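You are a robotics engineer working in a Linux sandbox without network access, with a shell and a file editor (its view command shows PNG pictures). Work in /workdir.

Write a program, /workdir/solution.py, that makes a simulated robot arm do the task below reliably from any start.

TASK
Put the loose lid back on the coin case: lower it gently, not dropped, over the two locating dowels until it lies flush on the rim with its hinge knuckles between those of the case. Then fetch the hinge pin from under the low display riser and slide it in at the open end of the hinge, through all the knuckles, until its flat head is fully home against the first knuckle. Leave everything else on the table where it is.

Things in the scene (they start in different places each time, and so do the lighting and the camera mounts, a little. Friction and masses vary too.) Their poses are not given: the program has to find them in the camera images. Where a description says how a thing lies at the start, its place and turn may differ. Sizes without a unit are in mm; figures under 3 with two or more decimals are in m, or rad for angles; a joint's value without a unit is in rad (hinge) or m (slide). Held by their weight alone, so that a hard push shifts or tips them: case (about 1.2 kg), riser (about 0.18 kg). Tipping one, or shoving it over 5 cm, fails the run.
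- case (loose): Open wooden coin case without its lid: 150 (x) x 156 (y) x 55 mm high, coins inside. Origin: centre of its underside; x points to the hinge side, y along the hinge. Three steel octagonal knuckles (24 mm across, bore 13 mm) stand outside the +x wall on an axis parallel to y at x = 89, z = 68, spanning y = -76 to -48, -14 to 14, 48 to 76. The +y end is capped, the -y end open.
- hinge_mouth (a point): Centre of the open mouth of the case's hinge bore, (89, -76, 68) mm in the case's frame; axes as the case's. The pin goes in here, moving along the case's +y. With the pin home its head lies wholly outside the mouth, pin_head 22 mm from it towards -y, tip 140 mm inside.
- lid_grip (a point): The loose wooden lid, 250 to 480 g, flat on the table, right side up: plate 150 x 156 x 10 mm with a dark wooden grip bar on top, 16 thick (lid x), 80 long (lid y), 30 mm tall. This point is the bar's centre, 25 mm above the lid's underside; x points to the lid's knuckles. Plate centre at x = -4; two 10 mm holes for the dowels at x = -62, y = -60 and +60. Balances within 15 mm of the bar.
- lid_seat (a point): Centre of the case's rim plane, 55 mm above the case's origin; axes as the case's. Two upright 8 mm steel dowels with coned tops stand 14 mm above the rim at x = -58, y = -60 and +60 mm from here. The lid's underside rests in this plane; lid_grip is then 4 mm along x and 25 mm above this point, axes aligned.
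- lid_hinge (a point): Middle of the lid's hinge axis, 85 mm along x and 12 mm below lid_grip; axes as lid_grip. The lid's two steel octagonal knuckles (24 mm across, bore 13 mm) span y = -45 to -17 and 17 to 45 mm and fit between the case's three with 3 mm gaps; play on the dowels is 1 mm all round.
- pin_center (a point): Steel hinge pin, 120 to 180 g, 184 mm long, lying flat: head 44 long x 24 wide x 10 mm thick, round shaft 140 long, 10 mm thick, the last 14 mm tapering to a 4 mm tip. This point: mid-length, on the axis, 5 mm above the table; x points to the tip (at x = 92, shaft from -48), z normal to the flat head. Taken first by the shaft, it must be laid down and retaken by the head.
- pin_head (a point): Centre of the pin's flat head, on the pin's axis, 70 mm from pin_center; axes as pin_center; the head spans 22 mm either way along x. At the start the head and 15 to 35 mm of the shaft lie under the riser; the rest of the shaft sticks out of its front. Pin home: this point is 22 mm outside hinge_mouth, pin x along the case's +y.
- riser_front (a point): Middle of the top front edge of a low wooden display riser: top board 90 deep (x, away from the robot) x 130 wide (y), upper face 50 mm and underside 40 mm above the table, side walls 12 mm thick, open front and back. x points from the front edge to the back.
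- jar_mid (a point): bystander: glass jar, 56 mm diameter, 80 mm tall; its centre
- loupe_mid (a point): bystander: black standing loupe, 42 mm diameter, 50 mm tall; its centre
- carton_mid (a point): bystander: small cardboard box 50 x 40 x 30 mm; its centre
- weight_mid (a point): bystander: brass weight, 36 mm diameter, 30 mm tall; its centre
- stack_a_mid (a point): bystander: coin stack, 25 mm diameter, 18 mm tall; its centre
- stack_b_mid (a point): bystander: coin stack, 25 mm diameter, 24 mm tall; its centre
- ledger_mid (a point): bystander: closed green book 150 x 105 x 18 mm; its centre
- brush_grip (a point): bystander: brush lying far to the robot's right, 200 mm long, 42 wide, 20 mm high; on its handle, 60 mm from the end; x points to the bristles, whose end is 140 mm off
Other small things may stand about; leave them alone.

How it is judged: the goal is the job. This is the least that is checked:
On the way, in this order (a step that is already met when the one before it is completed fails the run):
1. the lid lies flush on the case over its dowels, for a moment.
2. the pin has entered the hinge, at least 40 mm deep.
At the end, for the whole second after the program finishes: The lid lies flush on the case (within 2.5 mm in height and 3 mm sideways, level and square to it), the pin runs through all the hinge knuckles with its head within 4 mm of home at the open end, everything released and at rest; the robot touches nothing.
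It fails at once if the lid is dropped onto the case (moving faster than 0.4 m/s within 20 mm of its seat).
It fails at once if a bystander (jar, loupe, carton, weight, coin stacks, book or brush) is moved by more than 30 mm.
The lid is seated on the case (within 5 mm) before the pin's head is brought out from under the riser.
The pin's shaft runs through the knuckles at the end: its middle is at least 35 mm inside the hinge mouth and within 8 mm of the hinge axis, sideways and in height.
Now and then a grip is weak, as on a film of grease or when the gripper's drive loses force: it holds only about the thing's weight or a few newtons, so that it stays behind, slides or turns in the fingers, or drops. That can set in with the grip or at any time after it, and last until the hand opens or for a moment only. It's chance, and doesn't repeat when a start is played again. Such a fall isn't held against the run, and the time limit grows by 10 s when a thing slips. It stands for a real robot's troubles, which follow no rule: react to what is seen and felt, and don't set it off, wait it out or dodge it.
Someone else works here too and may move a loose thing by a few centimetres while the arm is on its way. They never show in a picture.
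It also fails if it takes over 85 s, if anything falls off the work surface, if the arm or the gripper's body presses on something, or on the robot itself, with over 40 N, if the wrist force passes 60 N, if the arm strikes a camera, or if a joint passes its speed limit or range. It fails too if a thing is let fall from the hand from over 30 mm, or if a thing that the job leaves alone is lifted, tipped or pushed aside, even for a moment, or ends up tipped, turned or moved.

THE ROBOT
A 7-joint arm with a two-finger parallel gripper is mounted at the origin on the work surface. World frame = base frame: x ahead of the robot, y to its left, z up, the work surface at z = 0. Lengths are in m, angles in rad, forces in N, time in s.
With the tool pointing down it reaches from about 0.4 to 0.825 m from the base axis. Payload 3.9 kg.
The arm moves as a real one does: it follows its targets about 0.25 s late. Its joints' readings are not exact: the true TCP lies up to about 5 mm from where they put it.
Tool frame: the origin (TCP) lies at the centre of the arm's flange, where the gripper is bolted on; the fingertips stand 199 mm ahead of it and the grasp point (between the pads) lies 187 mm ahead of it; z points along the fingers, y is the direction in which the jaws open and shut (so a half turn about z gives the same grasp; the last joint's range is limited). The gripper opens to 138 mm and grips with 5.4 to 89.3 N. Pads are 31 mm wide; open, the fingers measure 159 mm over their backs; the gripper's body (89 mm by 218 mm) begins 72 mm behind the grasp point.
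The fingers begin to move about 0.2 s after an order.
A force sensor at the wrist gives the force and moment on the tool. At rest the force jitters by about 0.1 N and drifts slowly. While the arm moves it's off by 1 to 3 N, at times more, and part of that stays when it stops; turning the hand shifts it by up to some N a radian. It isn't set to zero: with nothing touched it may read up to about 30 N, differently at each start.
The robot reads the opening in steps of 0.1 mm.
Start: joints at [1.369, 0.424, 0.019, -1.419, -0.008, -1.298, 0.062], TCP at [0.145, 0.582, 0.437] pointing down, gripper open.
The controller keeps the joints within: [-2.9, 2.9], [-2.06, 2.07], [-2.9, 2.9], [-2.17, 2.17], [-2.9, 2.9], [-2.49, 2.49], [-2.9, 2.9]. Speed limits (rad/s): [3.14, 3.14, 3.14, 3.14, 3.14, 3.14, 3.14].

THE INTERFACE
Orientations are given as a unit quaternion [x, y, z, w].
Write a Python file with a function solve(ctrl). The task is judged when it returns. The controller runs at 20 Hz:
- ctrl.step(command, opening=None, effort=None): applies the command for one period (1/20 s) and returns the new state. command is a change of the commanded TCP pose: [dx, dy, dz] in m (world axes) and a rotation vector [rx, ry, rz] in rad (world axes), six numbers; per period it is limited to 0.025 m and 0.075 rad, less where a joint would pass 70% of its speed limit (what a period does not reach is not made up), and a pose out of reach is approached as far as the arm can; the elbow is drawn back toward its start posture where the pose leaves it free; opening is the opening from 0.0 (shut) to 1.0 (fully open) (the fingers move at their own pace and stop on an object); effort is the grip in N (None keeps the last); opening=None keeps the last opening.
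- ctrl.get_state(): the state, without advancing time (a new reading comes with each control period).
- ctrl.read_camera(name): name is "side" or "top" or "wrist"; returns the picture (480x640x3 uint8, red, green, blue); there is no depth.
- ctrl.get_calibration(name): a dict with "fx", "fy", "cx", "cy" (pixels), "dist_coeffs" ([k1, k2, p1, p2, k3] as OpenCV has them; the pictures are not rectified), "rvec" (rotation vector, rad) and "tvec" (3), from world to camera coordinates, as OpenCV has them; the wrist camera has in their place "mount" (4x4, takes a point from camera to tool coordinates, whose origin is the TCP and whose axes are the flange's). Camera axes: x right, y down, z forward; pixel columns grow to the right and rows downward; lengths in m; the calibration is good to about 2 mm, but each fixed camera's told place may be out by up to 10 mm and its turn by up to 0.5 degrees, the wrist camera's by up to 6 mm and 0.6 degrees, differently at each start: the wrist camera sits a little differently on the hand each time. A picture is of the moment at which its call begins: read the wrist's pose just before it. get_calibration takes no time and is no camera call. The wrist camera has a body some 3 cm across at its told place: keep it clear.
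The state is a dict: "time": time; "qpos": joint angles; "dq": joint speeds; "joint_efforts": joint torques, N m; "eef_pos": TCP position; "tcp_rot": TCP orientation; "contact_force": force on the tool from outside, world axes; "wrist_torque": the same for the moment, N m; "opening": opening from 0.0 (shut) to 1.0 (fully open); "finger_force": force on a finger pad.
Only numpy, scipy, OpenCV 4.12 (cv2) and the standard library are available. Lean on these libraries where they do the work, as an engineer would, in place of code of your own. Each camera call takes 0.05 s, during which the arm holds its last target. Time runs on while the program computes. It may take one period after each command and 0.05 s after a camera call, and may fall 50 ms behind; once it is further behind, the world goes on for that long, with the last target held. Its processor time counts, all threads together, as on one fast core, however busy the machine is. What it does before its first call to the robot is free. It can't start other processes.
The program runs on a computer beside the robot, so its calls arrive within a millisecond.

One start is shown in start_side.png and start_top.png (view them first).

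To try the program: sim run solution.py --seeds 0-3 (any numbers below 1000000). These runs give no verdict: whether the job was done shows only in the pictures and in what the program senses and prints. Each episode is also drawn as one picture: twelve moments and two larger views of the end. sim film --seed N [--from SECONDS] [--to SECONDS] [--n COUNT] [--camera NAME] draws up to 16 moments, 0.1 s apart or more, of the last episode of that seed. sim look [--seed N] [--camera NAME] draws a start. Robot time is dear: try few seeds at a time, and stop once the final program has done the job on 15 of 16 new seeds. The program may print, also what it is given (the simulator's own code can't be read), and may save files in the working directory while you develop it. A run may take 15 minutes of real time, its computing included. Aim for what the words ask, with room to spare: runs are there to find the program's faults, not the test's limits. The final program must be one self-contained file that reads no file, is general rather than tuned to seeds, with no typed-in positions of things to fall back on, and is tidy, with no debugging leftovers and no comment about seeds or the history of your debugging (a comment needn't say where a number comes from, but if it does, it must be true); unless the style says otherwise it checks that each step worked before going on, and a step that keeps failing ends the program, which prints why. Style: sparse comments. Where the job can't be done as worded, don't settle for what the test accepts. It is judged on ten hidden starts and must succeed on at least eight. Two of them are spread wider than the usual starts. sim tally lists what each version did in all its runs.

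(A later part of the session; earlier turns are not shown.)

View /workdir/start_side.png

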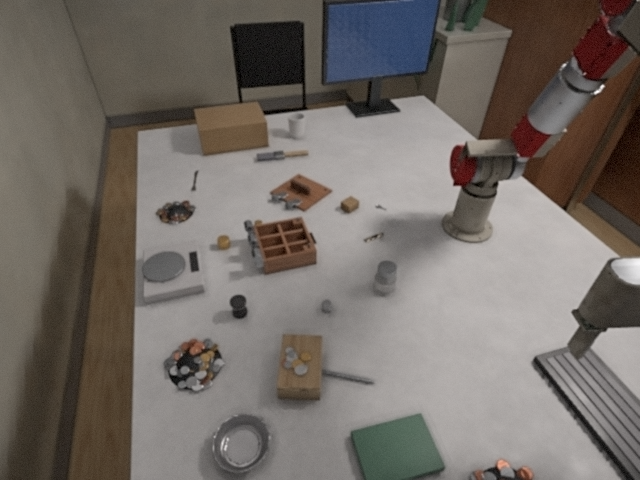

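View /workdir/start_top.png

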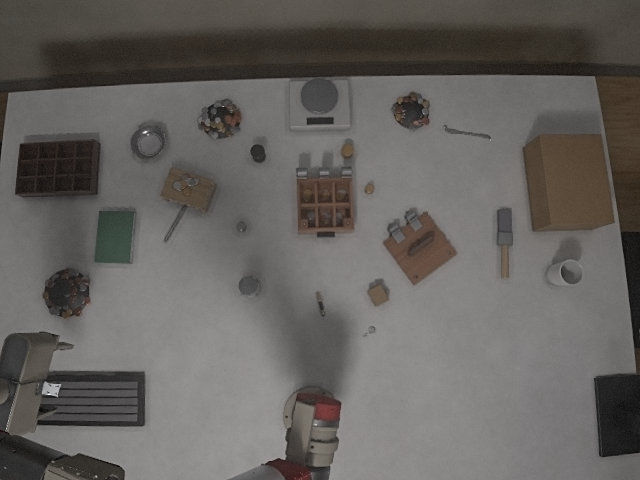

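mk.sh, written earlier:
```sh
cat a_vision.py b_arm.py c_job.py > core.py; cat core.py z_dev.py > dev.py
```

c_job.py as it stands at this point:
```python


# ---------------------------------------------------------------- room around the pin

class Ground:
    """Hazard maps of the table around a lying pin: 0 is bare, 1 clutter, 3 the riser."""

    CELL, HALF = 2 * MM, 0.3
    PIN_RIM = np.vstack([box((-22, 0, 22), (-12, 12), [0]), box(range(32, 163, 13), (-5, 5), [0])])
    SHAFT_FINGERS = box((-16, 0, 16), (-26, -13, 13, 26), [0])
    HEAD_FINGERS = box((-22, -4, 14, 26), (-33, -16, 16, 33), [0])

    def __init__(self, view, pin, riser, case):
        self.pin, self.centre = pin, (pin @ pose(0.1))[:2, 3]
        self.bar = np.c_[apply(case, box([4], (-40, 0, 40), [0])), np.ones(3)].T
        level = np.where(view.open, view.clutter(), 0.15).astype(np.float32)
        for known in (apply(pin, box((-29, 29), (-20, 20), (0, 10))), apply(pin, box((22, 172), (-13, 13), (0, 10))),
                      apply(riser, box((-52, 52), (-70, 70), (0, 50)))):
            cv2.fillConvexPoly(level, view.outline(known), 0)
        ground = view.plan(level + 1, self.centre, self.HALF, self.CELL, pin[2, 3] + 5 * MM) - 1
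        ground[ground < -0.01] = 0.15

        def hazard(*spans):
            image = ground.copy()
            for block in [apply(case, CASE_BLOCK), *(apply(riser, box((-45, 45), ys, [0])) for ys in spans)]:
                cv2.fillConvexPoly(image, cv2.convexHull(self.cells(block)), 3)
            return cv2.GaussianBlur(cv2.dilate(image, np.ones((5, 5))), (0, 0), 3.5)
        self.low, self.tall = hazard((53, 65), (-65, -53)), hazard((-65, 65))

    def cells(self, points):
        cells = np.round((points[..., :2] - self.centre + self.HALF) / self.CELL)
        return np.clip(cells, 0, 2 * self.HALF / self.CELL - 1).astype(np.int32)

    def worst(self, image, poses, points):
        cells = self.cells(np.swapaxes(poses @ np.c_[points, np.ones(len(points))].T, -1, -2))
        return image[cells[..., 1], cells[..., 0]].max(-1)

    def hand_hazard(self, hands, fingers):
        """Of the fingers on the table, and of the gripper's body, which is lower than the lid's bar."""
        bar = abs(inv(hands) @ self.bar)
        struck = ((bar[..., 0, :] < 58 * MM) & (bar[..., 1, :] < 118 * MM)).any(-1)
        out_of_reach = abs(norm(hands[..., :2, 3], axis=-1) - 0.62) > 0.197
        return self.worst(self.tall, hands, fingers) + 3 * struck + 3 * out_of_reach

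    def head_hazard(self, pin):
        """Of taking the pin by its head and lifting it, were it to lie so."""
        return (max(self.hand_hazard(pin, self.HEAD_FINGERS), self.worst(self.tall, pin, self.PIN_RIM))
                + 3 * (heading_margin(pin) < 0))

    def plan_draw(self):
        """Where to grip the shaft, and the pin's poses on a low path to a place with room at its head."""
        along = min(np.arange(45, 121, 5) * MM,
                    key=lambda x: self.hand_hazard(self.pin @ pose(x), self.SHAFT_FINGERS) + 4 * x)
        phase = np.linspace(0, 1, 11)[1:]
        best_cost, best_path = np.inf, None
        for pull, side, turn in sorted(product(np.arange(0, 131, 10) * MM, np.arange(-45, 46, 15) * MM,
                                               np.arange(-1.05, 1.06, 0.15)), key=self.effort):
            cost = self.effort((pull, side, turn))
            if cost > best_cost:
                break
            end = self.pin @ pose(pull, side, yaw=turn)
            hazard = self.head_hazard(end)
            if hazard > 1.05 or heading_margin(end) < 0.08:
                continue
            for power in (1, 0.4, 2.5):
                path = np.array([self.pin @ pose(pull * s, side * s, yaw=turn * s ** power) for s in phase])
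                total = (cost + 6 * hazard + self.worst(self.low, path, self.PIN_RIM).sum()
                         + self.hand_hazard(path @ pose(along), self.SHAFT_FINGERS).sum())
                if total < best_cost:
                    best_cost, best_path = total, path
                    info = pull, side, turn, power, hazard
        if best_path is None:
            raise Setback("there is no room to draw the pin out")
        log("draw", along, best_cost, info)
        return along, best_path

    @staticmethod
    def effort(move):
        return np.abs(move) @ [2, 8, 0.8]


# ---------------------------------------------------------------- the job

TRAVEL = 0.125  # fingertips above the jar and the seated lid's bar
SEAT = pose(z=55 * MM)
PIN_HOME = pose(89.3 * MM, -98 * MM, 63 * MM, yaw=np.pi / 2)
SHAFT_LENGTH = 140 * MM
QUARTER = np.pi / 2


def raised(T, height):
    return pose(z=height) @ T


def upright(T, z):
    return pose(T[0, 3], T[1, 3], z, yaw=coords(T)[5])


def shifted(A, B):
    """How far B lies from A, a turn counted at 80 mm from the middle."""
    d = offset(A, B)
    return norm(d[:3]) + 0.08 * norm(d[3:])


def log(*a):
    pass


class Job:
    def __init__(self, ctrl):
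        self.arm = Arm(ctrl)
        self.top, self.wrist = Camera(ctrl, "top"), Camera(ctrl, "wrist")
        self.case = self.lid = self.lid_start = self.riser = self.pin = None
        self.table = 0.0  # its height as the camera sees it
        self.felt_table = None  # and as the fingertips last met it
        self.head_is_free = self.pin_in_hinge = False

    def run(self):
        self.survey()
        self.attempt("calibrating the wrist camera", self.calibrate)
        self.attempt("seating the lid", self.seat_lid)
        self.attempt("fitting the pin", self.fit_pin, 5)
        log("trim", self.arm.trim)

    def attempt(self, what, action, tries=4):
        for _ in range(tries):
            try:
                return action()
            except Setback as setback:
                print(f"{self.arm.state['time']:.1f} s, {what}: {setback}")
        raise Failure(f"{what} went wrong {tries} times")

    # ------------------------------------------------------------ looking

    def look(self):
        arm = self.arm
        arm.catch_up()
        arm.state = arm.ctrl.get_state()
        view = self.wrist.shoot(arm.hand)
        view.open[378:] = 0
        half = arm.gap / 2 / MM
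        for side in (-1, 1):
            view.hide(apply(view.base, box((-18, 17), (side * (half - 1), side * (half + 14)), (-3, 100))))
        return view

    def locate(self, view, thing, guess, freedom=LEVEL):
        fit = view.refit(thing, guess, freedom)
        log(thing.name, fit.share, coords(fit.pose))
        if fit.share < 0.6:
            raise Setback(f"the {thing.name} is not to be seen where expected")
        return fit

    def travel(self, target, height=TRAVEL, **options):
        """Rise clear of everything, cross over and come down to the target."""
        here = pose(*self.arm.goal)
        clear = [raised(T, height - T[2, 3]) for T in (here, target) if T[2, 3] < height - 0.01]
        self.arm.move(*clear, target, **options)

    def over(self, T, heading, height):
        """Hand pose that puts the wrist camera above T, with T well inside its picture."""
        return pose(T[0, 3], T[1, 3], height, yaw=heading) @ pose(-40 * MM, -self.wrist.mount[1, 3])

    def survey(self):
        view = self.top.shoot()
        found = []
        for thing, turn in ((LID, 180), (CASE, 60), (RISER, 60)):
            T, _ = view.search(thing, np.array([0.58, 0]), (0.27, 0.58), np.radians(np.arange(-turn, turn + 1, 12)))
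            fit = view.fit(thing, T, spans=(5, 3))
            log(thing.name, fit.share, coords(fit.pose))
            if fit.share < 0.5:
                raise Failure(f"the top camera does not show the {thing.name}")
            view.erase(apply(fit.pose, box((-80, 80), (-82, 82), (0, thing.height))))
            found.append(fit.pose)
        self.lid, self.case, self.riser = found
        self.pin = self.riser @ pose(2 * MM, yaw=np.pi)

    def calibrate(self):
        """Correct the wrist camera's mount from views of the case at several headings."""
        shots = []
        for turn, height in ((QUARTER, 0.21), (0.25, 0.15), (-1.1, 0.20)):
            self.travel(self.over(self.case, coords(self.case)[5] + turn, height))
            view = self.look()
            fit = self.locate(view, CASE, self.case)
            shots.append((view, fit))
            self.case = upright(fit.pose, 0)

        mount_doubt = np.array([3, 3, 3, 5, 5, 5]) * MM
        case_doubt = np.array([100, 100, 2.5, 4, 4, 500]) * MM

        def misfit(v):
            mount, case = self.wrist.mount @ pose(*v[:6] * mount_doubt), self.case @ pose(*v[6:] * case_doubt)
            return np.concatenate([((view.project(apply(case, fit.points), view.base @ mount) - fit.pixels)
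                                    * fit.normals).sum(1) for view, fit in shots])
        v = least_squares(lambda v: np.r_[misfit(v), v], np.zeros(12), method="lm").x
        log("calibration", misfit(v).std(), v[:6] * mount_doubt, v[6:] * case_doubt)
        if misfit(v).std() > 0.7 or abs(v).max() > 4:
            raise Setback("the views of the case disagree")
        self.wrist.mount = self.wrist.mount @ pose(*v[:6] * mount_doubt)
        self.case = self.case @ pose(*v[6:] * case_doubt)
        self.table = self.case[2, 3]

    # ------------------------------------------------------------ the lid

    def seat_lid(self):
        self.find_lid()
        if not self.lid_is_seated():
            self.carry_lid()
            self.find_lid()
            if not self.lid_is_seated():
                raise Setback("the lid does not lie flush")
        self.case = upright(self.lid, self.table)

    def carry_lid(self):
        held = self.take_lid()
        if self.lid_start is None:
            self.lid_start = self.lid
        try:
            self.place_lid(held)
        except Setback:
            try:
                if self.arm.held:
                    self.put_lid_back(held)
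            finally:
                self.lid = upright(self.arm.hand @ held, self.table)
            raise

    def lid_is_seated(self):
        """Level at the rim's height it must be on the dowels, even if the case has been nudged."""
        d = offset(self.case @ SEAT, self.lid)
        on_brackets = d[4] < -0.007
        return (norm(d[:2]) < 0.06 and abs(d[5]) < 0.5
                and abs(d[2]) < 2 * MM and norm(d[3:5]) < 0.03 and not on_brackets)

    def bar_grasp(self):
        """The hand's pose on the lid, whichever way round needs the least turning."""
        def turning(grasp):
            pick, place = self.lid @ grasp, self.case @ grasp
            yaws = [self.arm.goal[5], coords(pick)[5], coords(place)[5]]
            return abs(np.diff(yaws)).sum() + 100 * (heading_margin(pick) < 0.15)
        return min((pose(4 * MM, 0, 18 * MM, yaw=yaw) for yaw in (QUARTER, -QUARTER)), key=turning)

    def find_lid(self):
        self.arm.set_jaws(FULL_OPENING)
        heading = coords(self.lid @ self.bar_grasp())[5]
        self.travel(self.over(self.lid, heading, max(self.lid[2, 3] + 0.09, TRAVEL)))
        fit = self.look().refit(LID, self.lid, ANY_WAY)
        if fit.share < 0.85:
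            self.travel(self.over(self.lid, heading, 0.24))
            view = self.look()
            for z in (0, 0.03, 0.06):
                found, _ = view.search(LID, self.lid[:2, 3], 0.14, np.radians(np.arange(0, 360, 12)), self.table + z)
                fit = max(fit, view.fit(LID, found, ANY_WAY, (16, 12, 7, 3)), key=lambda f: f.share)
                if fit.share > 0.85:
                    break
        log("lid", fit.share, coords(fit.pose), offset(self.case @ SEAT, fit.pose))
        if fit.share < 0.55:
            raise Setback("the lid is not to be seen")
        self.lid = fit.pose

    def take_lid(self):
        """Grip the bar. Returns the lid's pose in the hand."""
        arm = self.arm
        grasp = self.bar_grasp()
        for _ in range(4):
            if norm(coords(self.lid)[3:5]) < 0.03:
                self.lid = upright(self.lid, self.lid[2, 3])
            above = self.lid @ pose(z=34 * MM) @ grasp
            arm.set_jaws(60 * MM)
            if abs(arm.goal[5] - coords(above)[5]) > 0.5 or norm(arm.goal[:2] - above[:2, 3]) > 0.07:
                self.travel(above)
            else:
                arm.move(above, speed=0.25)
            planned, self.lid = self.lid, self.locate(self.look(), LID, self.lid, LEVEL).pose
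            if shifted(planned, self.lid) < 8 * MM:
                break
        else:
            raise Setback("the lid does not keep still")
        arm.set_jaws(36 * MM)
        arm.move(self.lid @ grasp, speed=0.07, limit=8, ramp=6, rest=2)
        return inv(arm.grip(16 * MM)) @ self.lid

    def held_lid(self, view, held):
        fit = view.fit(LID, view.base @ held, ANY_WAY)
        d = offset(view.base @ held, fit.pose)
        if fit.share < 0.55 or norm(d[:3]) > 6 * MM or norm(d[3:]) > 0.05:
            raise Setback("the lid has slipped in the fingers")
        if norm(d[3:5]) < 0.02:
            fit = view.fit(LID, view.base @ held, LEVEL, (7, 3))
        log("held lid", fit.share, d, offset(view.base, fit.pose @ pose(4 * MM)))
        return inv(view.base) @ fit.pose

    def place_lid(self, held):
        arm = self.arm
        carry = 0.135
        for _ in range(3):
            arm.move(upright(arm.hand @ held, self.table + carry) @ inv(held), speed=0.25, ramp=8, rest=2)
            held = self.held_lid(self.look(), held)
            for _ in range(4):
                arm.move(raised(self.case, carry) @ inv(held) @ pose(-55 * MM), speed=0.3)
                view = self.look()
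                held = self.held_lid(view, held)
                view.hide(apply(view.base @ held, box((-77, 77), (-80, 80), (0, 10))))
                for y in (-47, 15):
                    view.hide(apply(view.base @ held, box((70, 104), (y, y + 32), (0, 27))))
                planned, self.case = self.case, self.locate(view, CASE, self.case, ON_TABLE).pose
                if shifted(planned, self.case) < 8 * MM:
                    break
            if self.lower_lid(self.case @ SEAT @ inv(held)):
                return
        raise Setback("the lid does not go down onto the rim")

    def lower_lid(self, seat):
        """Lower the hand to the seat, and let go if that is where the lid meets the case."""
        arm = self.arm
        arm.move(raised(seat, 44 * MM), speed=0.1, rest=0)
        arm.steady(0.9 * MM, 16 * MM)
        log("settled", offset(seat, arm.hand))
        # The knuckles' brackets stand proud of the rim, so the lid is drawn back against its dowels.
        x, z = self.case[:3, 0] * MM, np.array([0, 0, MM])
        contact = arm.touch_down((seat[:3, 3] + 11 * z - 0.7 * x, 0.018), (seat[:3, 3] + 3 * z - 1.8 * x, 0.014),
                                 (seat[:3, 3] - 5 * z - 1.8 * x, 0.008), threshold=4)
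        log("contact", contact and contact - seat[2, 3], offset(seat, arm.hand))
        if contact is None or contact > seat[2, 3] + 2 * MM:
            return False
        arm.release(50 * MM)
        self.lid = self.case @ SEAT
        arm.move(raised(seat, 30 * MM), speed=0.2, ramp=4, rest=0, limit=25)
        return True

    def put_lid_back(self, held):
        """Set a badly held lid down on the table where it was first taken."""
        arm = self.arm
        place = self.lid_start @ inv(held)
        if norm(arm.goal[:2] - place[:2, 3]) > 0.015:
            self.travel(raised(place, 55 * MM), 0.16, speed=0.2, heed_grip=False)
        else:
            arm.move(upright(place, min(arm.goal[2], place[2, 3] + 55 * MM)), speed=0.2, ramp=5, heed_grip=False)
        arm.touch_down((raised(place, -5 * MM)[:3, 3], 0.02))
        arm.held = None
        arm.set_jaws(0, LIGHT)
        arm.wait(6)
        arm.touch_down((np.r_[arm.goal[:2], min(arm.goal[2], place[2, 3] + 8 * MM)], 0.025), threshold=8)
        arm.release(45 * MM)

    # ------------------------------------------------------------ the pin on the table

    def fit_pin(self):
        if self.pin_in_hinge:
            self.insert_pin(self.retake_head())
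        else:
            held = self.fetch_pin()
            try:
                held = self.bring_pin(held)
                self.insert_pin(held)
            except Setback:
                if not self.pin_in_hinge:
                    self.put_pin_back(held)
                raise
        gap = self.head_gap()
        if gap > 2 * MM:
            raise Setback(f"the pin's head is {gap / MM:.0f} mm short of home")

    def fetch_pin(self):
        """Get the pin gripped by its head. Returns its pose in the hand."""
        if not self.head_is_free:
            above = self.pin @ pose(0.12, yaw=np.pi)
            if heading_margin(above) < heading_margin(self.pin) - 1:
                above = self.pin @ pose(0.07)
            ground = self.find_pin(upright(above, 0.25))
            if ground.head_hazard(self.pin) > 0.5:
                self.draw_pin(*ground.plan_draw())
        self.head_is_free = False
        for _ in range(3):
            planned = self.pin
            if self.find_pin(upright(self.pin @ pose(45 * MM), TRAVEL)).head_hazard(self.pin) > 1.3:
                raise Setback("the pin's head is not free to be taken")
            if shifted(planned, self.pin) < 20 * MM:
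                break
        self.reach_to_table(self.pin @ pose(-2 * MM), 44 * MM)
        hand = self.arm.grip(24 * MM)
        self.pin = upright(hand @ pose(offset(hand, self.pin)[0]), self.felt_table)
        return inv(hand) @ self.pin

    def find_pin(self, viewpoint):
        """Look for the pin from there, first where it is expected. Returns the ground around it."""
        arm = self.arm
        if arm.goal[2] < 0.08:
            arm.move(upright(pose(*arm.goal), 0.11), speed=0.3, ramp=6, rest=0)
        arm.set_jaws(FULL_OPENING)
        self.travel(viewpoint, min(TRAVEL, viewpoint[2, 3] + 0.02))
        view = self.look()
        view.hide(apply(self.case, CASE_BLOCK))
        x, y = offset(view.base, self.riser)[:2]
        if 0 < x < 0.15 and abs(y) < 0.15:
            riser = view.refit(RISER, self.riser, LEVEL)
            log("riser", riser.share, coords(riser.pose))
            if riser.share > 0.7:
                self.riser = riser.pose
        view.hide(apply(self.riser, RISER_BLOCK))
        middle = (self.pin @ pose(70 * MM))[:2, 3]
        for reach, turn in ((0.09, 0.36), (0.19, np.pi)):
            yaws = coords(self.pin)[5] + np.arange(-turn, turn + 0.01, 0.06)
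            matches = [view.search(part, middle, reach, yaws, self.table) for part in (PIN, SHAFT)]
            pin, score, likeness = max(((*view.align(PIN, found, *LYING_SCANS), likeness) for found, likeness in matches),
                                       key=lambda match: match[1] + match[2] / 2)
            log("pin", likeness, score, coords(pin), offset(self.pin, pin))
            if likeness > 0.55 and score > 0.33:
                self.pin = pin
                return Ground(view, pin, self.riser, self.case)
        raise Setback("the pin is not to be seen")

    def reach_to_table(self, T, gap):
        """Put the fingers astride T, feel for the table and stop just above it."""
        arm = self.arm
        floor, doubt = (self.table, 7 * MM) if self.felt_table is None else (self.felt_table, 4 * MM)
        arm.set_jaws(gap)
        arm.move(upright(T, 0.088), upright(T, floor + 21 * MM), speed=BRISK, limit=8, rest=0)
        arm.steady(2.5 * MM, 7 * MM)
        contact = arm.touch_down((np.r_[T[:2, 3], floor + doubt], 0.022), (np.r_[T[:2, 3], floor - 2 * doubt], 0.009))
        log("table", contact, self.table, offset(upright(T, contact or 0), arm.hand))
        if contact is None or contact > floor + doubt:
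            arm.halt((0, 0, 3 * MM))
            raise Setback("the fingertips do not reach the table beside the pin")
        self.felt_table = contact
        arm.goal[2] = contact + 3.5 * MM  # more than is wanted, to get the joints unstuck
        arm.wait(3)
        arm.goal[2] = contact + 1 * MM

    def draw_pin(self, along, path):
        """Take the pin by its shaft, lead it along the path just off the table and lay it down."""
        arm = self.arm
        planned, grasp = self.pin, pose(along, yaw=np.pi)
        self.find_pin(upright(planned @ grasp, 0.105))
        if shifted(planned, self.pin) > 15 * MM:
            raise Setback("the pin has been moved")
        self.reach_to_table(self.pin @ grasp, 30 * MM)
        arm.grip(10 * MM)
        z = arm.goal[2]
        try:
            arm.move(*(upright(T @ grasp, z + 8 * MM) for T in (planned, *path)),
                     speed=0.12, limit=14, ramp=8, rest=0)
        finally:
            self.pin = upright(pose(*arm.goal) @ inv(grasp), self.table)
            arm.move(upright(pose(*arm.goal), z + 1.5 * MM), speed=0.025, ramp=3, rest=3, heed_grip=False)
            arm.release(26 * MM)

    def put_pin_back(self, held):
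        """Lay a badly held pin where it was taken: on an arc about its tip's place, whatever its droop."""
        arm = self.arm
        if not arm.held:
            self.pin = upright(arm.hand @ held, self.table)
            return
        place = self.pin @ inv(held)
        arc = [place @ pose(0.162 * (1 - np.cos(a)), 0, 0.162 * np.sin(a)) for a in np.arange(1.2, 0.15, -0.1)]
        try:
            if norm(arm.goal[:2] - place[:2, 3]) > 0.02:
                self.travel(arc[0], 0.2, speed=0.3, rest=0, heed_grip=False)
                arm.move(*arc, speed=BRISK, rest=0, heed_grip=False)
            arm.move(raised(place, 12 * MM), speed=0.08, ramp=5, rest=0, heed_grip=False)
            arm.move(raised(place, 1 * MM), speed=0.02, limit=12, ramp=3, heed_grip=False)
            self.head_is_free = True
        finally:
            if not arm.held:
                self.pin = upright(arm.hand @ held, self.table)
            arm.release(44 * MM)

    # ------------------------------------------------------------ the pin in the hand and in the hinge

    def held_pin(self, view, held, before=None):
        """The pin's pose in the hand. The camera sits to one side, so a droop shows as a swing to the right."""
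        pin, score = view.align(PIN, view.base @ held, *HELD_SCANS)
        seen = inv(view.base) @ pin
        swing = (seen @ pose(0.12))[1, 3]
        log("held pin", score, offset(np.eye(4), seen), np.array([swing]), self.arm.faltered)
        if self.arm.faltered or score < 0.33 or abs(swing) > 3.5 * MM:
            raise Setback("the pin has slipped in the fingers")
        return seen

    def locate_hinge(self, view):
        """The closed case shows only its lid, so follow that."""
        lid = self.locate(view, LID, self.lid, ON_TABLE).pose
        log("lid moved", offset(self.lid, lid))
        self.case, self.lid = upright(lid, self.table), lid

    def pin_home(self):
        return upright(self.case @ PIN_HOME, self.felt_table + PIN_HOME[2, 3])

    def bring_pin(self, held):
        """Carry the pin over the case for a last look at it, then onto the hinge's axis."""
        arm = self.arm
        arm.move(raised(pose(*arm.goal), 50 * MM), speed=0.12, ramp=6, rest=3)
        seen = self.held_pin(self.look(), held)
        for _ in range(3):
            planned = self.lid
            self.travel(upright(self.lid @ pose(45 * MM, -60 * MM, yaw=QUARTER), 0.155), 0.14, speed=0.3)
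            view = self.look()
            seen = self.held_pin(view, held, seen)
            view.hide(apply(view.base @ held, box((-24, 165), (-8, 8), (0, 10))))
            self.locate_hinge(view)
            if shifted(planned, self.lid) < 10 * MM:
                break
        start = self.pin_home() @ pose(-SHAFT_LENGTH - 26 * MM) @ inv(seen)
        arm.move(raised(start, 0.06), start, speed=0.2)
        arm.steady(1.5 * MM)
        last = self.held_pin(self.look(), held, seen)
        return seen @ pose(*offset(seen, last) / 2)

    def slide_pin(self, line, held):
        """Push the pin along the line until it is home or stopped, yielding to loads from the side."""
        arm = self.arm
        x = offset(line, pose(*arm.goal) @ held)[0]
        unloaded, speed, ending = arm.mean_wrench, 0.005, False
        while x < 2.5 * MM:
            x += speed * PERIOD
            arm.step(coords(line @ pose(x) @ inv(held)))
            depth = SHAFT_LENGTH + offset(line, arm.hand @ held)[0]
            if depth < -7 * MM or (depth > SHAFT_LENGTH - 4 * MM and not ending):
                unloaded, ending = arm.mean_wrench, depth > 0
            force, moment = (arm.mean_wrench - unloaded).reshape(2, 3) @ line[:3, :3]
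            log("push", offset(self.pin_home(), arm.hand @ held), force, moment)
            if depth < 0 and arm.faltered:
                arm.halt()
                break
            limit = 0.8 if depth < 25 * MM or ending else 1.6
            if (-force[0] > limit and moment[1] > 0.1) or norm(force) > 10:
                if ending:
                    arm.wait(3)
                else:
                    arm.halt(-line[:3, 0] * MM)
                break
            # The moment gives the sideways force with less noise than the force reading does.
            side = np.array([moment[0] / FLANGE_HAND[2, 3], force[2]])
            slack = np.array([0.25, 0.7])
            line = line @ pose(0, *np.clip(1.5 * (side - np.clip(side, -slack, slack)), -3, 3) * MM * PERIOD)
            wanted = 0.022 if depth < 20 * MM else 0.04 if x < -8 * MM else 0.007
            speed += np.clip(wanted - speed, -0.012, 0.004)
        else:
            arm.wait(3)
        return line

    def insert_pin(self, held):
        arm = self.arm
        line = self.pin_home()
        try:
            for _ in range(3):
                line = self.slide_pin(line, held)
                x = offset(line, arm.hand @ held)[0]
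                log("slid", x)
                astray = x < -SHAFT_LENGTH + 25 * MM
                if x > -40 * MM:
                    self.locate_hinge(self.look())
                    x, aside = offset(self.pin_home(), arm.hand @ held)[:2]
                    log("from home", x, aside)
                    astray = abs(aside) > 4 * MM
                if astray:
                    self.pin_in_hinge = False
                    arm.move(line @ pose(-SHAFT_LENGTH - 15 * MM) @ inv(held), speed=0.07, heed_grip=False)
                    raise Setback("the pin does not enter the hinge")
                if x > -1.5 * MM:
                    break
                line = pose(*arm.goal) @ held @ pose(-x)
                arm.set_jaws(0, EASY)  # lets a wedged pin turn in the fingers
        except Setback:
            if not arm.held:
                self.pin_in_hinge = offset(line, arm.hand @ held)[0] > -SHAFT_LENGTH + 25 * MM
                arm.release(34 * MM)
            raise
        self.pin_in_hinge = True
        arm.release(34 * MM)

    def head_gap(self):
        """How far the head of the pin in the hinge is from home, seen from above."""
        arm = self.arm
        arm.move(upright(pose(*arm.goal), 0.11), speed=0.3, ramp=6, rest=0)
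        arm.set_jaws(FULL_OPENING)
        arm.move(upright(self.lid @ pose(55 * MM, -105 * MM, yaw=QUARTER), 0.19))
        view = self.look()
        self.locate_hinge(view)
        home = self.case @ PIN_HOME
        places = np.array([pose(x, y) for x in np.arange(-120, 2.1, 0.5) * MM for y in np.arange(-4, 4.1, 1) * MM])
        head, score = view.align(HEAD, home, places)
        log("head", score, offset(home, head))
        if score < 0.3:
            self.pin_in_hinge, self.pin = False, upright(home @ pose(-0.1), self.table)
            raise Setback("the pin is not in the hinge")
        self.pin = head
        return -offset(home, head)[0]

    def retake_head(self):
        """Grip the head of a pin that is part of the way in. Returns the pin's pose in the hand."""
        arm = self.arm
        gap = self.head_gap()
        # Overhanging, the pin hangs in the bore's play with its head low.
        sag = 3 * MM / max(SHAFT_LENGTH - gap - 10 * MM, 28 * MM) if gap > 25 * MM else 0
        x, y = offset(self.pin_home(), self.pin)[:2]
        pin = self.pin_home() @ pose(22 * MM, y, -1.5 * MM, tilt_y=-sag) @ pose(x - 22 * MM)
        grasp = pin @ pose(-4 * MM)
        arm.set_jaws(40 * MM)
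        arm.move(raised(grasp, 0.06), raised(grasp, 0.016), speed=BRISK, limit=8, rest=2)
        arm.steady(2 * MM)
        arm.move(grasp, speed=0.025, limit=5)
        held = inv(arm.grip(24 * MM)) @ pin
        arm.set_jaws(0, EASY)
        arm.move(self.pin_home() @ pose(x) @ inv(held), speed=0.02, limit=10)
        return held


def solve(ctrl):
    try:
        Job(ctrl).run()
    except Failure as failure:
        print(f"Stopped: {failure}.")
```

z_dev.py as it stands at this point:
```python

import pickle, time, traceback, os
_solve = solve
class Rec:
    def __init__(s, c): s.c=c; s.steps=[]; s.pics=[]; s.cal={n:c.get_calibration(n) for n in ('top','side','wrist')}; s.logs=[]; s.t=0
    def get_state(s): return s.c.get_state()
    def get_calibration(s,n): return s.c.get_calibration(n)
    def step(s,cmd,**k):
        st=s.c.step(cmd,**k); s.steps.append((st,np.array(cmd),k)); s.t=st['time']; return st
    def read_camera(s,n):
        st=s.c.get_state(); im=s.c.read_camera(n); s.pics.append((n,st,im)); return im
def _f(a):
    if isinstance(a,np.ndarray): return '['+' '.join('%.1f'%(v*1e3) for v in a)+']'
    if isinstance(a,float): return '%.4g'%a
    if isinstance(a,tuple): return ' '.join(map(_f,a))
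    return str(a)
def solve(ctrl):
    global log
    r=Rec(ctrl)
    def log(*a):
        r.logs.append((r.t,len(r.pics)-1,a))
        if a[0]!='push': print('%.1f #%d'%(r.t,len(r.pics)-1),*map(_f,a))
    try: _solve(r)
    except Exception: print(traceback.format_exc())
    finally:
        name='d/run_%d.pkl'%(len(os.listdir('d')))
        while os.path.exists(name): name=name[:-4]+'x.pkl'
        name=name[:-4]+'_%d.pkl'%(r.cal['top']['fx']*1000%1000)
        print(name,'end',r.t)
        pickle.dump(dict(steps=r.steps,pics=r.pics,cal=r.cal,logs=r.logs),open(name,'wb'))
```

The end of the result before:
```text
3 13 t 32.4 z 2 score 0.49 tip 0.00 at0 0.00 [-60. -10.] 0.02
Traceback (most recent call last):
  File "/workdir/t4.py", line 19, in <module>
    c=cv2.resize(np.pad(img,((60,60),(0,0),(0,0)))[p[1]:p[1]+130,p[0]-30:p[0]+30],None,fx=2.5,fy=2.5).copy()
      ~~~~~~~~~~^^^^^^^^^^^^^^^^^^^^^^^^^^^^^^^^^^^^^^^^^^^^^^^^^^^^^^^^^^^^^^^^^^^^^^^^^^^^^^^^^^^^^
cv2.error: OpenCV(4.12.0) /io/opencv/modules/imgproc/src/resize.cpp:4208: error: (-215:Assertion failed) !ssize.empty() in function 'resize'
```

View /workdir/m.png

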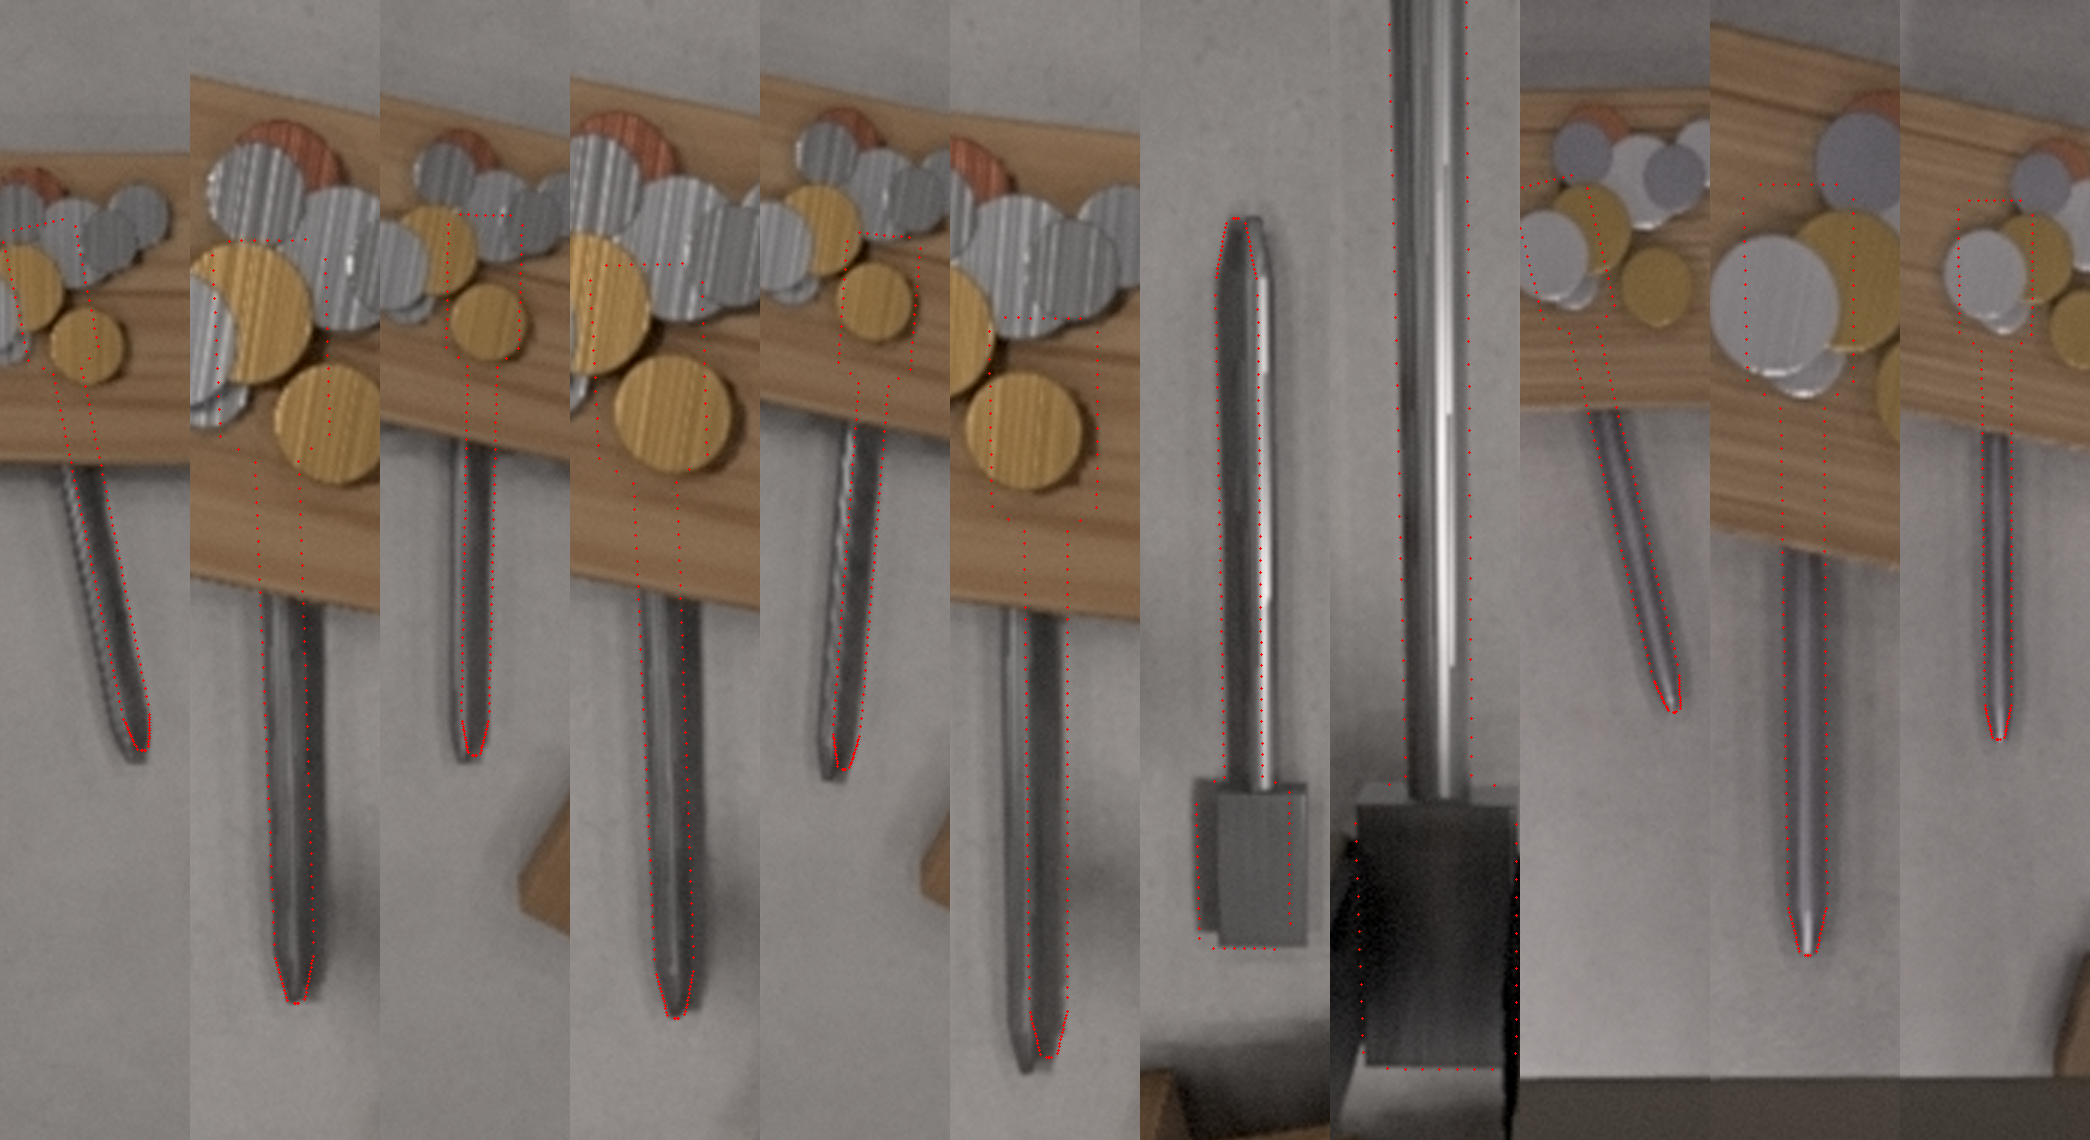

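```bash
cd /workdir && python3 - <<'EOF'
s=open('c_job.py').read()
def between(a,b,new):
    global s
    i=s.index(a); j=s.index(b,i); s=s[:i]+new+s[j:]
def sub(a,b):
    global s
    assert s.count(a)==1,(a,s.count(a)); s=s.replace(a,b)
sub('''                print(f"{self.arm.state['time']:.1f} s, {what}: {setback}")
''','''                print(f"{self.arm.state['time']:.1f} s, {what}: {setback}")
                if self.arm.held:
                    raise Failure("the load could not be put down") from setback
''')
between('    def fit_pin(self):','    def fetch_pin','''    def fit_pin(self):
        held = self.retake_head() if self.pin_in_hinge else self.fetch_pin()
        try:
            self.insert_pin(held if self.pin_in_hinge else self.bring_pin(held))
        except Setback:
            try:
                if self.arm.held:
                    self.put_pin_back(held)
            finally:
                if not self.pin_in_hinge:
                    self.pin = upright(self.arm.hand @ held, self.table)
            raise
        gap = -self.find_head()[0]
        if gap > 2 * MM:
            raise Setback(f"the pin's head is {gap / MM:.0f} mm short of home")

''')
between('    def put_pin_back','    # ------------------------------------------------------------ the pin in the hand','''    def put_pin_back(self, held):
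        """Lay a badly held pin where it was taken: on an arc about its tip's place, whatever its droop."""
        arm = self.arm
        place = self.pin @ inv(held)
        if norm(arm.goal[:2] - place[:2, 3]) > 0.02:
            arc = [place @ pose(0.162 * (1 - np.cos(a)), 0, 0.162 * np.sin(a)) for a in np.arange(1.2, 0.15, -0.1)]
            self.travel(arc[0], 0.2, speed=0.3, rest=0, heed_grip=False)
            arm.move(*arc, speed=BRISK, limit=25, rest=0, heed_grip=False)
        arm.move(upright(place, min(arm.goal[2], place[2, 3] + 12 * MM)), speed=0.08, limit=25, ramp=5, rest=0,
                 heed_grip=False)
        try:
            arm.move(raised(place, 1 * MM), speed=0.02, limit=12, ramp=3, heed_grip=False)
            self.head_is_free = True
        finally:
            arm.release(44 * MM)

''')
between('    def held_pin','    def locate_hinge','''    def held_pin(self, view, expected, tolerance=0.7 * MM):
        """The pin's pose in the hand. The camera sits to one side, so a droop shows as a sideways swing."""
        pin, score = view.align(PIN, view.base @ expected, *HELD_SCANS)
        seen = inv(view.base) @ pin
        swing = offset(expected @ pose(0.12), seen @ pose(0.12))[1]
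        log("held pin", score, offset(np.eye(4), seen), np.array([swing]), self.arm.faltered)
        if self.arm.faltered or score < 0.33 or abs(swing) > tolerance:
            raise Setback("the pin has slipped in the fingers")
        return seen

''')
sub('seen = self.held_pin(self.look(), held)\n','seen = self.held_pin(self.look(), held, 3.5 * MM)\n')
sub('seen = self.held_pin(view, held, seen)','seen = self.held_pin(view, seen)')
sub('last = self.held_pin(self.look(), held, seen)','last = self.held_pin(self.look(), seen)')
between('    def slide_pin','def solve','''    def slide_pin(self, line, held):
        """Push the pin along the line until it is home or stopped, yielding to loads from the side."""
        arm = self.arm
        x = offset(line, pose(*arm.goal) @ held)[0]
        unloaded, speed = arm.mean_wrench, 0.005
        entering, ending = x < -SHAFT_LENGTH, False
        while x < 2.5 * MM:
            x += speed * PERIOD
            arm.step(coords(line @ pose(x) @ inv(held)))
            depth = SHAFT_LENGTH + offset(line, arm.hand @ held)[0]
            if depth < -7 * MM or (depth > SHAFT_LENGTH - 4 * MM and not ending):
                unloaded, ending = arm.mean_wrench, depth > 0
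            force, moment = (arm.mean_wrench - unloaded).reshape(2, 3) @ line[:3, :3]
            log("push", offset(self.pin_home(), arm.hand @ held), force, moment)
            if depth < 0 and arm.faltered:
                raise Setback("the grip has gone weak")
            if entering and depth > 15 * MM:  # a drooping pin could pass under the knuckle unfelt
                entering = arm.faltered = False
                self.held_pin(self.look(), held, 1.2 * MM)
            limit = 0.8 if depth < 25 * MM or ending else 1.6
            if (-force[0] > limit and moment[1] > 0.1) or norm(force) > 10:
                if not ending:
                    arm.halt(-line[:3, 0] * MM)
                break
            # The moment gives the sideways force with less noise than the force reading does.
            side = np.array([moment[0] / FLANGE_HAND[2, 3], force[2]])
            slack = np.array([0.25, 0.7])
            line = line @ pose(0, *np.clip(1.5 * (side - np.clip(side, -slack, slack)), -3, 3) * MM * PERIOD)
            wanted = 0.022 if depth < 20 * MM else 0.04 if x < -8 * MM else 0.007
            speed += np.clip(wanted - speed, -0.012, 0.004)
        arm.wait(3)
        return line

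    def insert_pin(self, held):
        """Slide the pin in and let go of it; if it goes astray, draw it back out."""
        arm = self.arm
        line = self.pin_home()
        try:
            for _ in range(3):
                line = self.slide_pin(line, held)
                x, aside = offset(line, arm.hand @ held)[:2]
                if x > -40 * MM:
                    self.locate_hinge(self.look())
                    x, aside = offset(self.pin_home(), arm.hand @ held)[:2]
                log("from home", x, aside)
                if x < 25 * MM - SHAFT_LENGTH or abs(aside) > 4 * MM:
                    raise Setback("the pin does not enter the hinge")
                if x > -1.5 * MM:
                    break
                line = pose(*arm.goal) @ held @ pose(-x)
                arm.set_jaws(0, EASY)  # lets a wedged pin turn in the fingers
        except Setback:
            self.pin_in_hinge = not arm.held and offset(line, arm.hand @ held)[0] > 25 * MM - SHAFT_LENGTH
            if arm.held:
                arm.move(line @ pose(-SHAFT_LENGTH - 20 * MM) @ inv(held), speed=0.07, ramp=6, heed_grip=False)
            raise
        self.pin_in_hinge = True
        arm.release(34 * MM)

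    def find_head(self):
        """Where the head of the pin in the hinge is, along and across the hinge from its home."""
        arm = self.arm
        arm.move(upright(pose(*arm.goal), 0.11), speed=0.3, ramp=6, rest=0)
        arm.set_jaws(FULL_OPENING)
        arm.move(upright(self.lid @ pose(55 * MM, -105 * MM, yaw=QUARTER), 0.19))
        view = self.look()
        self.locate_hinge(view)
        home = self.case @ PIN_HOME
        places = np.array([pose(x, y) for x in np.arange(-120, 2.1, 0.5) * MM for y in np.arange(-4, 4.1, 1) * MM])
        head, score = view.align(HEAD, home, places)
        log("head", score, offset(home, head))
        if score < 0.3:
            self.pin_in_hinge, self.pin = False, upright(home @ pose(-0.1), self.table)
            raise Setback("the pin is not in the hinge")
        return offset(home, head)[:2]

    def retake_head(self):
        """Grip the head of a pin that is part of the way in. Returns the pin's pose in the hand."""
        arm = self.arm
        x, y = self.find_head()
        # Overhanging, the pin hangs in the bore's play with its head low.
        sag = 3 * MM / max(SHAFT_LENGTH + x - 10 * MM, 28 * MM) if x < -25 * MM else 0
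        pin = self.pin_home() @ pose(22 * MM, y, -1.5 * MM, tilt_y=-sag) @ pose(x - 22 * MM)
        grasp = pin @ pose(-4 * MM)
        arm.set_jaws(40 * MM)
        arm.move(raised(grasp, 0.06), raised(grasp, 0.016), speed=BRISK, limit=8, rest=2)
        arm.steady(2 * MM)
        arm.move(grasp, speed=0.025, limit=5)
        held = inv(arm.grip(24 * MM)) @ pin
        arm.set_jaws(0, EASY)
        try:
            arm.move(self.pin_home() @ pose(x) @ inv(held), speed=0.02, limit=10)
        except Setback:
            arm.release(34 * MM)
            raise
        return held


''')
open('c_job.py','w').write(s)

z=open('z_dev.py').read()
z=z.replace('''    def step(s,cmd,**k):
        st=s.c.step(cmd,**k);''','''    def step(s,cmd,**k):
        s.want.update({a:b for a,b in k.items()})
        for j in INJECT:
            hits=[t for t,i,a in s.logs if a[0]==j['key'] and j.get('cond',lambda a:True)(a)]
            if len(hits)>=j['n'] and not j.get('done'):
                t=s.t-hits[j['n']-1]-j['delay']
                if t>=0:
                    if 'on' not in j: j['on']=s.c.get_state()['opening']; print('INJECT',j['key'],'at %.1f'%s.t)
                    if t>j['dur'] or s.want['opening']>0: j['done']=1; k=dict(s.want)
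                    elif j['mode']=='soft': k=dict(effort=5.4)
                    elif j['mode']=='open': k=dict(opening=j['on']+j.get('by',0.03))
        st=s.c.step(cmd,**k);''').replace('s.t=0\n','s.t=0; s.want={}\n').replace('_solve = solve','_solve = solve\nINJECT=[]')
z=z.replace("name='d/run_%d.pkl'%(len(os.listdir('d')))","name='d/run_%d.pkl'%(RUN or len(os.listdir('d')))").replace('INJECT=[]','INJECT=[]; RUN=0')
open('z_dev.py','w').write(z)
EOF
sh mk.sh
cat > inj.sh <<'EOF'
# usage: inj.sh run seed "list"
(cat dev.py; echo "RUN=$1; INJECT=$3") > inj_$1.py; sim run inj_$1.py --seeds $2 > inj_$1.txt 2>&1
EOF
sh inj.sh 12 25 "[dict(key='held lid',n=1,delay=1.3,dur=0.3,mode='open'),dict(key='push',cond=lambda a:a[1][0]>-0.085,n=1,delay=0,dur=9,mode='open',by=0.04)]" &
sh inj.sh 13 58 "[dict(key='held lid',n=1,delay=0.8,dur=0.4,mode='soft'),dict(key='held pin',n=1,delay=1.0,dur=30,mode='soft')]" &
wait; cat inj_12.txt inj_13.txt
```

```text
seed 25: ran (75.46 s, 1.41 s of it while the program computed)
  peaks (forces smoothed over 0.04 s; joint_speed as a share of its limit): {'wrist_N': 14.16, 'joint_speed': 0.74}
  printed:
    0.0 #0 lid 1 [406.8 -356.0 -0.0 0.0 0.0 -1017.4]
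    0.0 #0 case 1 [593.5 -106.2 0.0 -0.0 -0.0 -54.4]
    0.0 #0 riser 1 [481.2 344.9 -0.0 -0.0 0.0 108.6]
    3.4 #1 case 1 [600.0 -105.2 1.0 -0.0 0.1 -43.6]
    5.4 #2 case 1 [601.8 -99.2 1.2 0.3 -0.7 -43.4]
    7.3 #3 case 1 [608.7 -98.6 1.3 0.1 -0.3 -44.8]
    7.3 #3 calibration 0.2134 [2.1 -2.9 -0.1 -0.8 7.8 3.8] [-3.1 -4.6 0.5 0.2 -3.1 -1.4]
    9.3 #4 lid 1 [417.5 -355.7 0.2 -1.8 0.6 -1019.6] [-176.0 -261.0 -54.7 -1.9 3.6 -973.4]
    10.5 #5 lid 0.9762 [417.7 -356.0 0.2 0.1 -0.1 -1022.1]
    13.0 #6 held lid 1 [0.1 0.1 -0.3 -1.1 9.4 1.4] [-0.3 0.3 -18.5 0.2 0.6 1571.8]
    INJECT held lid at 14.3
    14.9 s, seating the lid: the load has left the fingers
    17.1 #8 lid 0.8915 [569.7 -98.8 65.9 22.9 143.2 -203.8] [-35.7 2.6 10.5 16.1 147.2 -157.6]
    18.7 #9 lid 0.84 [570.2 -98.7 66.4 22.4 143.3 -206.4]
    20.9 #10 held lid 0.8871 [0.1 -0.1 -1.0 -18.1 9.3 0.1] [-0.6 0.2 -19.7 -9.6 -18.3 1571.8]
    22.0 #11 held lid 0.8306 [0.2 0.6 0.2 14.3 14.7 -3.4] [-1.2 0.4 -19.6 -24.3 -4.1 1568.2]
    22.0 #11 case 1 [605.4 -102.9 0.5 0.0 -3.1 -46.4]
    23.8 #11 settled [-0.4 1.0 41.7 0.1 0.2 -0.5]
    26.5 #11 contact 0.00168 [-0.3 -1.3 1.7 1.4 -0.2 1.0]
    28.1 #12 lid 1 [603.2 -102.9 55.0 1.6 2.3 -40.4] [-2.0 -0.0 -0.5 1.3 5.5 5.9]
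    30.3 #13 riser 1 [491.0 354.2 -2.0 -0.1 -0.0 111.4]
    30.3 #13 pin 0.7172 0.5054 [496.1 356.1 0.5 -0.0 0.0 3306.5] [-14.1 -9.5 0.5 -0.0 0.0 56.3]
    30.3 #13 draw 0.115 1.162 0.13 -0.03 -0.15 0.4 0.009442
    31.9 #14 riser 1 [491.4 354.0 -2.0 -0.1 0.0 110.7]
    31.9 #14 pin 0.7414 0.457 [498.1 355.1 0.5 -0.0 0.0 3297.3] [-1.8 1.3 0.0 -0.0 0.0 -9.3]
    35.2 #14 table 0.0004584 0.0005328 [-0.4 0.1 0.0 -0.5 0.5 0.4]
    42.5 #15 pin 0.7838 0.4859 [364.9 368.6 0.5 -0.0 0.0 3140.5] [-2.0 -4.3 0.0 -0.0 0.0 -16.0]
    45.8 #15 table 0.0005339 0.0005328 [0.3 -0.1 0.0 0.2 -0.3 -0.0]
    47.2 #16 held pin 0.6346 [2.7 0.4 0.0 1.1 -1.0 20.2] [2.9] False
    50.4 #17 held pin 0.6858 [2.1 0.3 0.0 1.1 -1.0 21.2] [0.0] False
    50.4 #17 lid 0.9937 [602.9 -103.1 55.0 1.6 -3.0 -39.0]
    50.4 #17 lid moved [-0.3 -0.2 0.0 0.2 -5.2 1.5]
    53.0 #18 held pin 0.5589 [2.3 0.7 0.0 1.1 -1.0 19.3] [0.1] False
    55.3 #19 held pin 0.5463 [2.2 0.7 0.0 1.1 -1.0 19.3] [0.0] False
    INJECT push at 56.6
    59.6 #20 lid 0.9859 [602.5 -103.8 55.0 1.8 -2.9 -40.0]
    59.6 #20 lid moved [-0.4 -0.8 -0.0 0.2 0.0 -1.0]
    59.6 #20 from home 0.001966 -1.564e-05
    61.4 #21 lid 1 [602.5 -103.1 55.0 2.0 -3.0 -40.3]
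    61.4 #21 lid moved [-0.0 0.7 -0.0 0.2 -0.0 -0.3]
    61.4 #21 head 0.5242 [-69.5 -1.0 0.0 -0.0 0.0 0.0]
    61.4 s, fitting the pin: the pin's head is 70 mm short of home
    63.1 #22 lid 1 [602.5 -103.2 55.0 2.1 -2.9 -40.2]
    63.1 #22 lid moved [0.0 -0.0 -0.0 0.1 0.1 0.0]
    63.1 #22 head 0.5195 [-69.5 -1.0 0.0 -0.0 0.0 -0.0]
    72.2 #23 lid 1 [602.5 -103.8 54.9 2.4 -2.8 -39.2]
    72.2 #23 lid moved [-0.0 -0.7 -0.0 0.3 0.1 1.0]
    72.2 #23 from home 0.002957 -0.00042
    74.0 #24 lid 1 [602.5 -103.2 54.9 2.5 -2.9 -40.4]
    74.0 #24 lid moved [-0.0 0.7 -0.0 0.1 -0.0 -1.2]
    74.0 #24 head 0.6254 [-0.5 -0.0 0.0 -0.0 0.0 0.0]
    74.0 #24 trim [0.0 0.0 0.0 0.0 0.0 0.0]
    d/run_12_904.pkl end 74.025
seed 25 drawn, picture: /workdir/pics/film_14_25.png
1 run
seed 58: stopped at 85.00 s: out of time (85.0 s, 1.14 s of it while the program computed)
  peaks (forces smoothed over 0.04 s; joint_speed as a share of its limit): {'wrist_N': 15.67, 'joint_speed': 0.54}; upsets: ['lid was moved 17 mm at 8.3 s']
  printed:
    0.0 #0 lid 1 [471.6 405.7 -0.0 0.0 0.0 1413.1]
    0.0 #0 case 1 [622.3 -46.2 0.0 -0.0 -0.0 -107.5]
    0.0 #0 riser 1 [525.2 -223.0 0.0 -0.0 -0.0 171.3]
    3.3 #1 case 1 [620.4 -37.1 0.7 0.1 -0.1 -104.4]
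    5.2 #2 case 1 [623.9 -37.1 0.9 0.0 0.2 -105.0]
    7.1 #3 case 1 [624.4 -40.2 0.7 0.1 0.1 -104.3]
    7.1 #3 calibration 0.2022 [1.5 2.9 1.0 3.4 0.5 2.3] [-2.5 0.8 0.4 0.2 -0.0 -2.4]
    9.2 #4 lid 1 [460.1 403.0 -0.1 2.3 1.2 1414.1] [-208.1 422.4 -55.6 1.9 1.4 1520.8]
    10.3 #5 lid 0.9915 [460.2 403.0 -0.2 -0.0 0.1 1414.2]
    12.8 #6 held lid 0.9762 [0.5 0.0 -0.1 1.7 5.5 -0.7] [0.2 0.3 -18.9 -0.1 -0.1 1572.1]
    INJECT held lid at 13.7
    19.6 s, seating the lid: the grip has gone weak
    20.9 #7 lid 1 [460.2 403.7 -0.2 -0.0 2.6 1416.2] [-208.1 423.1 -55.7 -0.6 2.7 1522.9]
    22.1 #8 lid 0.9915 [460.2 403.6 -0.2 -0.0 0.1 1416.0]
    24.6 #9 held lid 0.9762 [0.4 0.0 -0.1 -0.3 6.6 0.1] [-0.0 0.3 -18.8 -0.3 -0.1 1572.6]
    26.9 #10 held lid 0.7222 [-0.1 -0.1 0.0 -0.5 -0.8 0.3] [0.1 0.1 -18.8 -0.3 -0.2 1573.0]
    26.9 #10 case 1 [622.1 -39.3 0.4 0.3 -0.1 -106.7]
    28.8 #10 settled [-0.6 -0.1 41.5 0.8 0.2 1.0]
    31.8 #10 contact -0.0005466 [0.1 -0.9 -0.5 2.6 -0.3 -0.7]
    33.5 #11 lid 1 [620.9 -39.2 54.8 1.2 -0.7 -107.7] [-1.2 -0.0 -0.6 1.0 -0.6 -1.0]
    35.8 #12 riser 1 [523.6 -217.5 -0.8 -0.0 -0.0 167.3]
    35.8 #12 pin 0.7855 0.5516 [522.9 -213.4 0.4 -0.0 0.0 -2794.0] [2.6 -9.8 0.4 -0.0 -0.0 176.3]
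    35.8 #12 draw 0.09 0.8011 0.11 0.03 0.15 0.4 0.002286
    37.3 #13 riser 1 [523.4 -217.8 -1.2 -0.1 -0.1 166.5]
    37.3 #13 pin 0.8234 0.6053 [526.6 -211.5 0.4 -0.0 0.0 -2782.8] [-4.1 -0.5 0.0 -0.0 0.0 11.1]
    40.6 #13 table 0.0004732 0.0004111 [-0.0 0.3 0.0 0.2 0.3 0.3]
    47.5 #14 pin 0.8269 0.4795 [428.1 -281.9 0.4 -0.0 0.0 -2640.9] [2.8 1.7 0.0 -0.0 0.0 3.1]
    50.8 #14 table 0.0004735 0.0004111 [0.0 -0.3 0.0 0.0 -0.0 0.0]
    53.0 s, fitting the pin: the hand met 19 N on its way
    54.6 #15 pin 0.8161 0.4745 [429.2 -286.0 0.4 -0.0 0.0 -2670.0] [0.9 2.4 0.0 -0.0 0.0 -30.2]
    57.9 #15 table 0.0004723 0.0004111 [-0.1 -0.4 0.0 -0.4 0.4 -0.8]
    59.3 #16 held pin 0.5967 [2.8 0.1 0.0 -0.9 -0.1 -4.9] [-0.5] False
    INJECT held pin at 60.3
    65.8 s, fitting the pin: the grip has gone weak
    67.5 #17 pin 0.829 0.4727 [429.7 -288.2 0.4 -0.0 0.0 -2682.2] [0.6 2.5 0.0 -0.0 0.0 -3.7]
    70.7 #17 table 0.000478 0.0004111 [-0.0 -0.3 0.0 -0.2 -0.1 0.2]
    72.2 #18 held pin 0.5968 [2.7 0.2 0.0 -0.7 -0.4 -6.4] [-0.5] False
    76.6 #19 held pin 0.6628 [3.3 0.5 0.0 -0.7 -0.4 -6.9] [0.3] False
    76.6 #19 lid 0.9937 [620.1 -39.8 54.8 1.4 -0.9 -108.8]
    76.6 #19 lid moved [-0.7 -0.6 -0.0 0.2 -0.2 -1.1]
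    79.2 #20 held pin 0.6505 [3.3 0.5 0.0 -0.7 -0.4 -6.9] [-0.1] False
    81.3 #21 held pin 0.6695 [3.3 0.5 0.0 -0.7 -0.4 -7.4] [-0.1] False
    d/run_13_904.pkl end 84.9917
seed 58 drawn, picture: /workdir/pics/film_13_58.png
1 run
```

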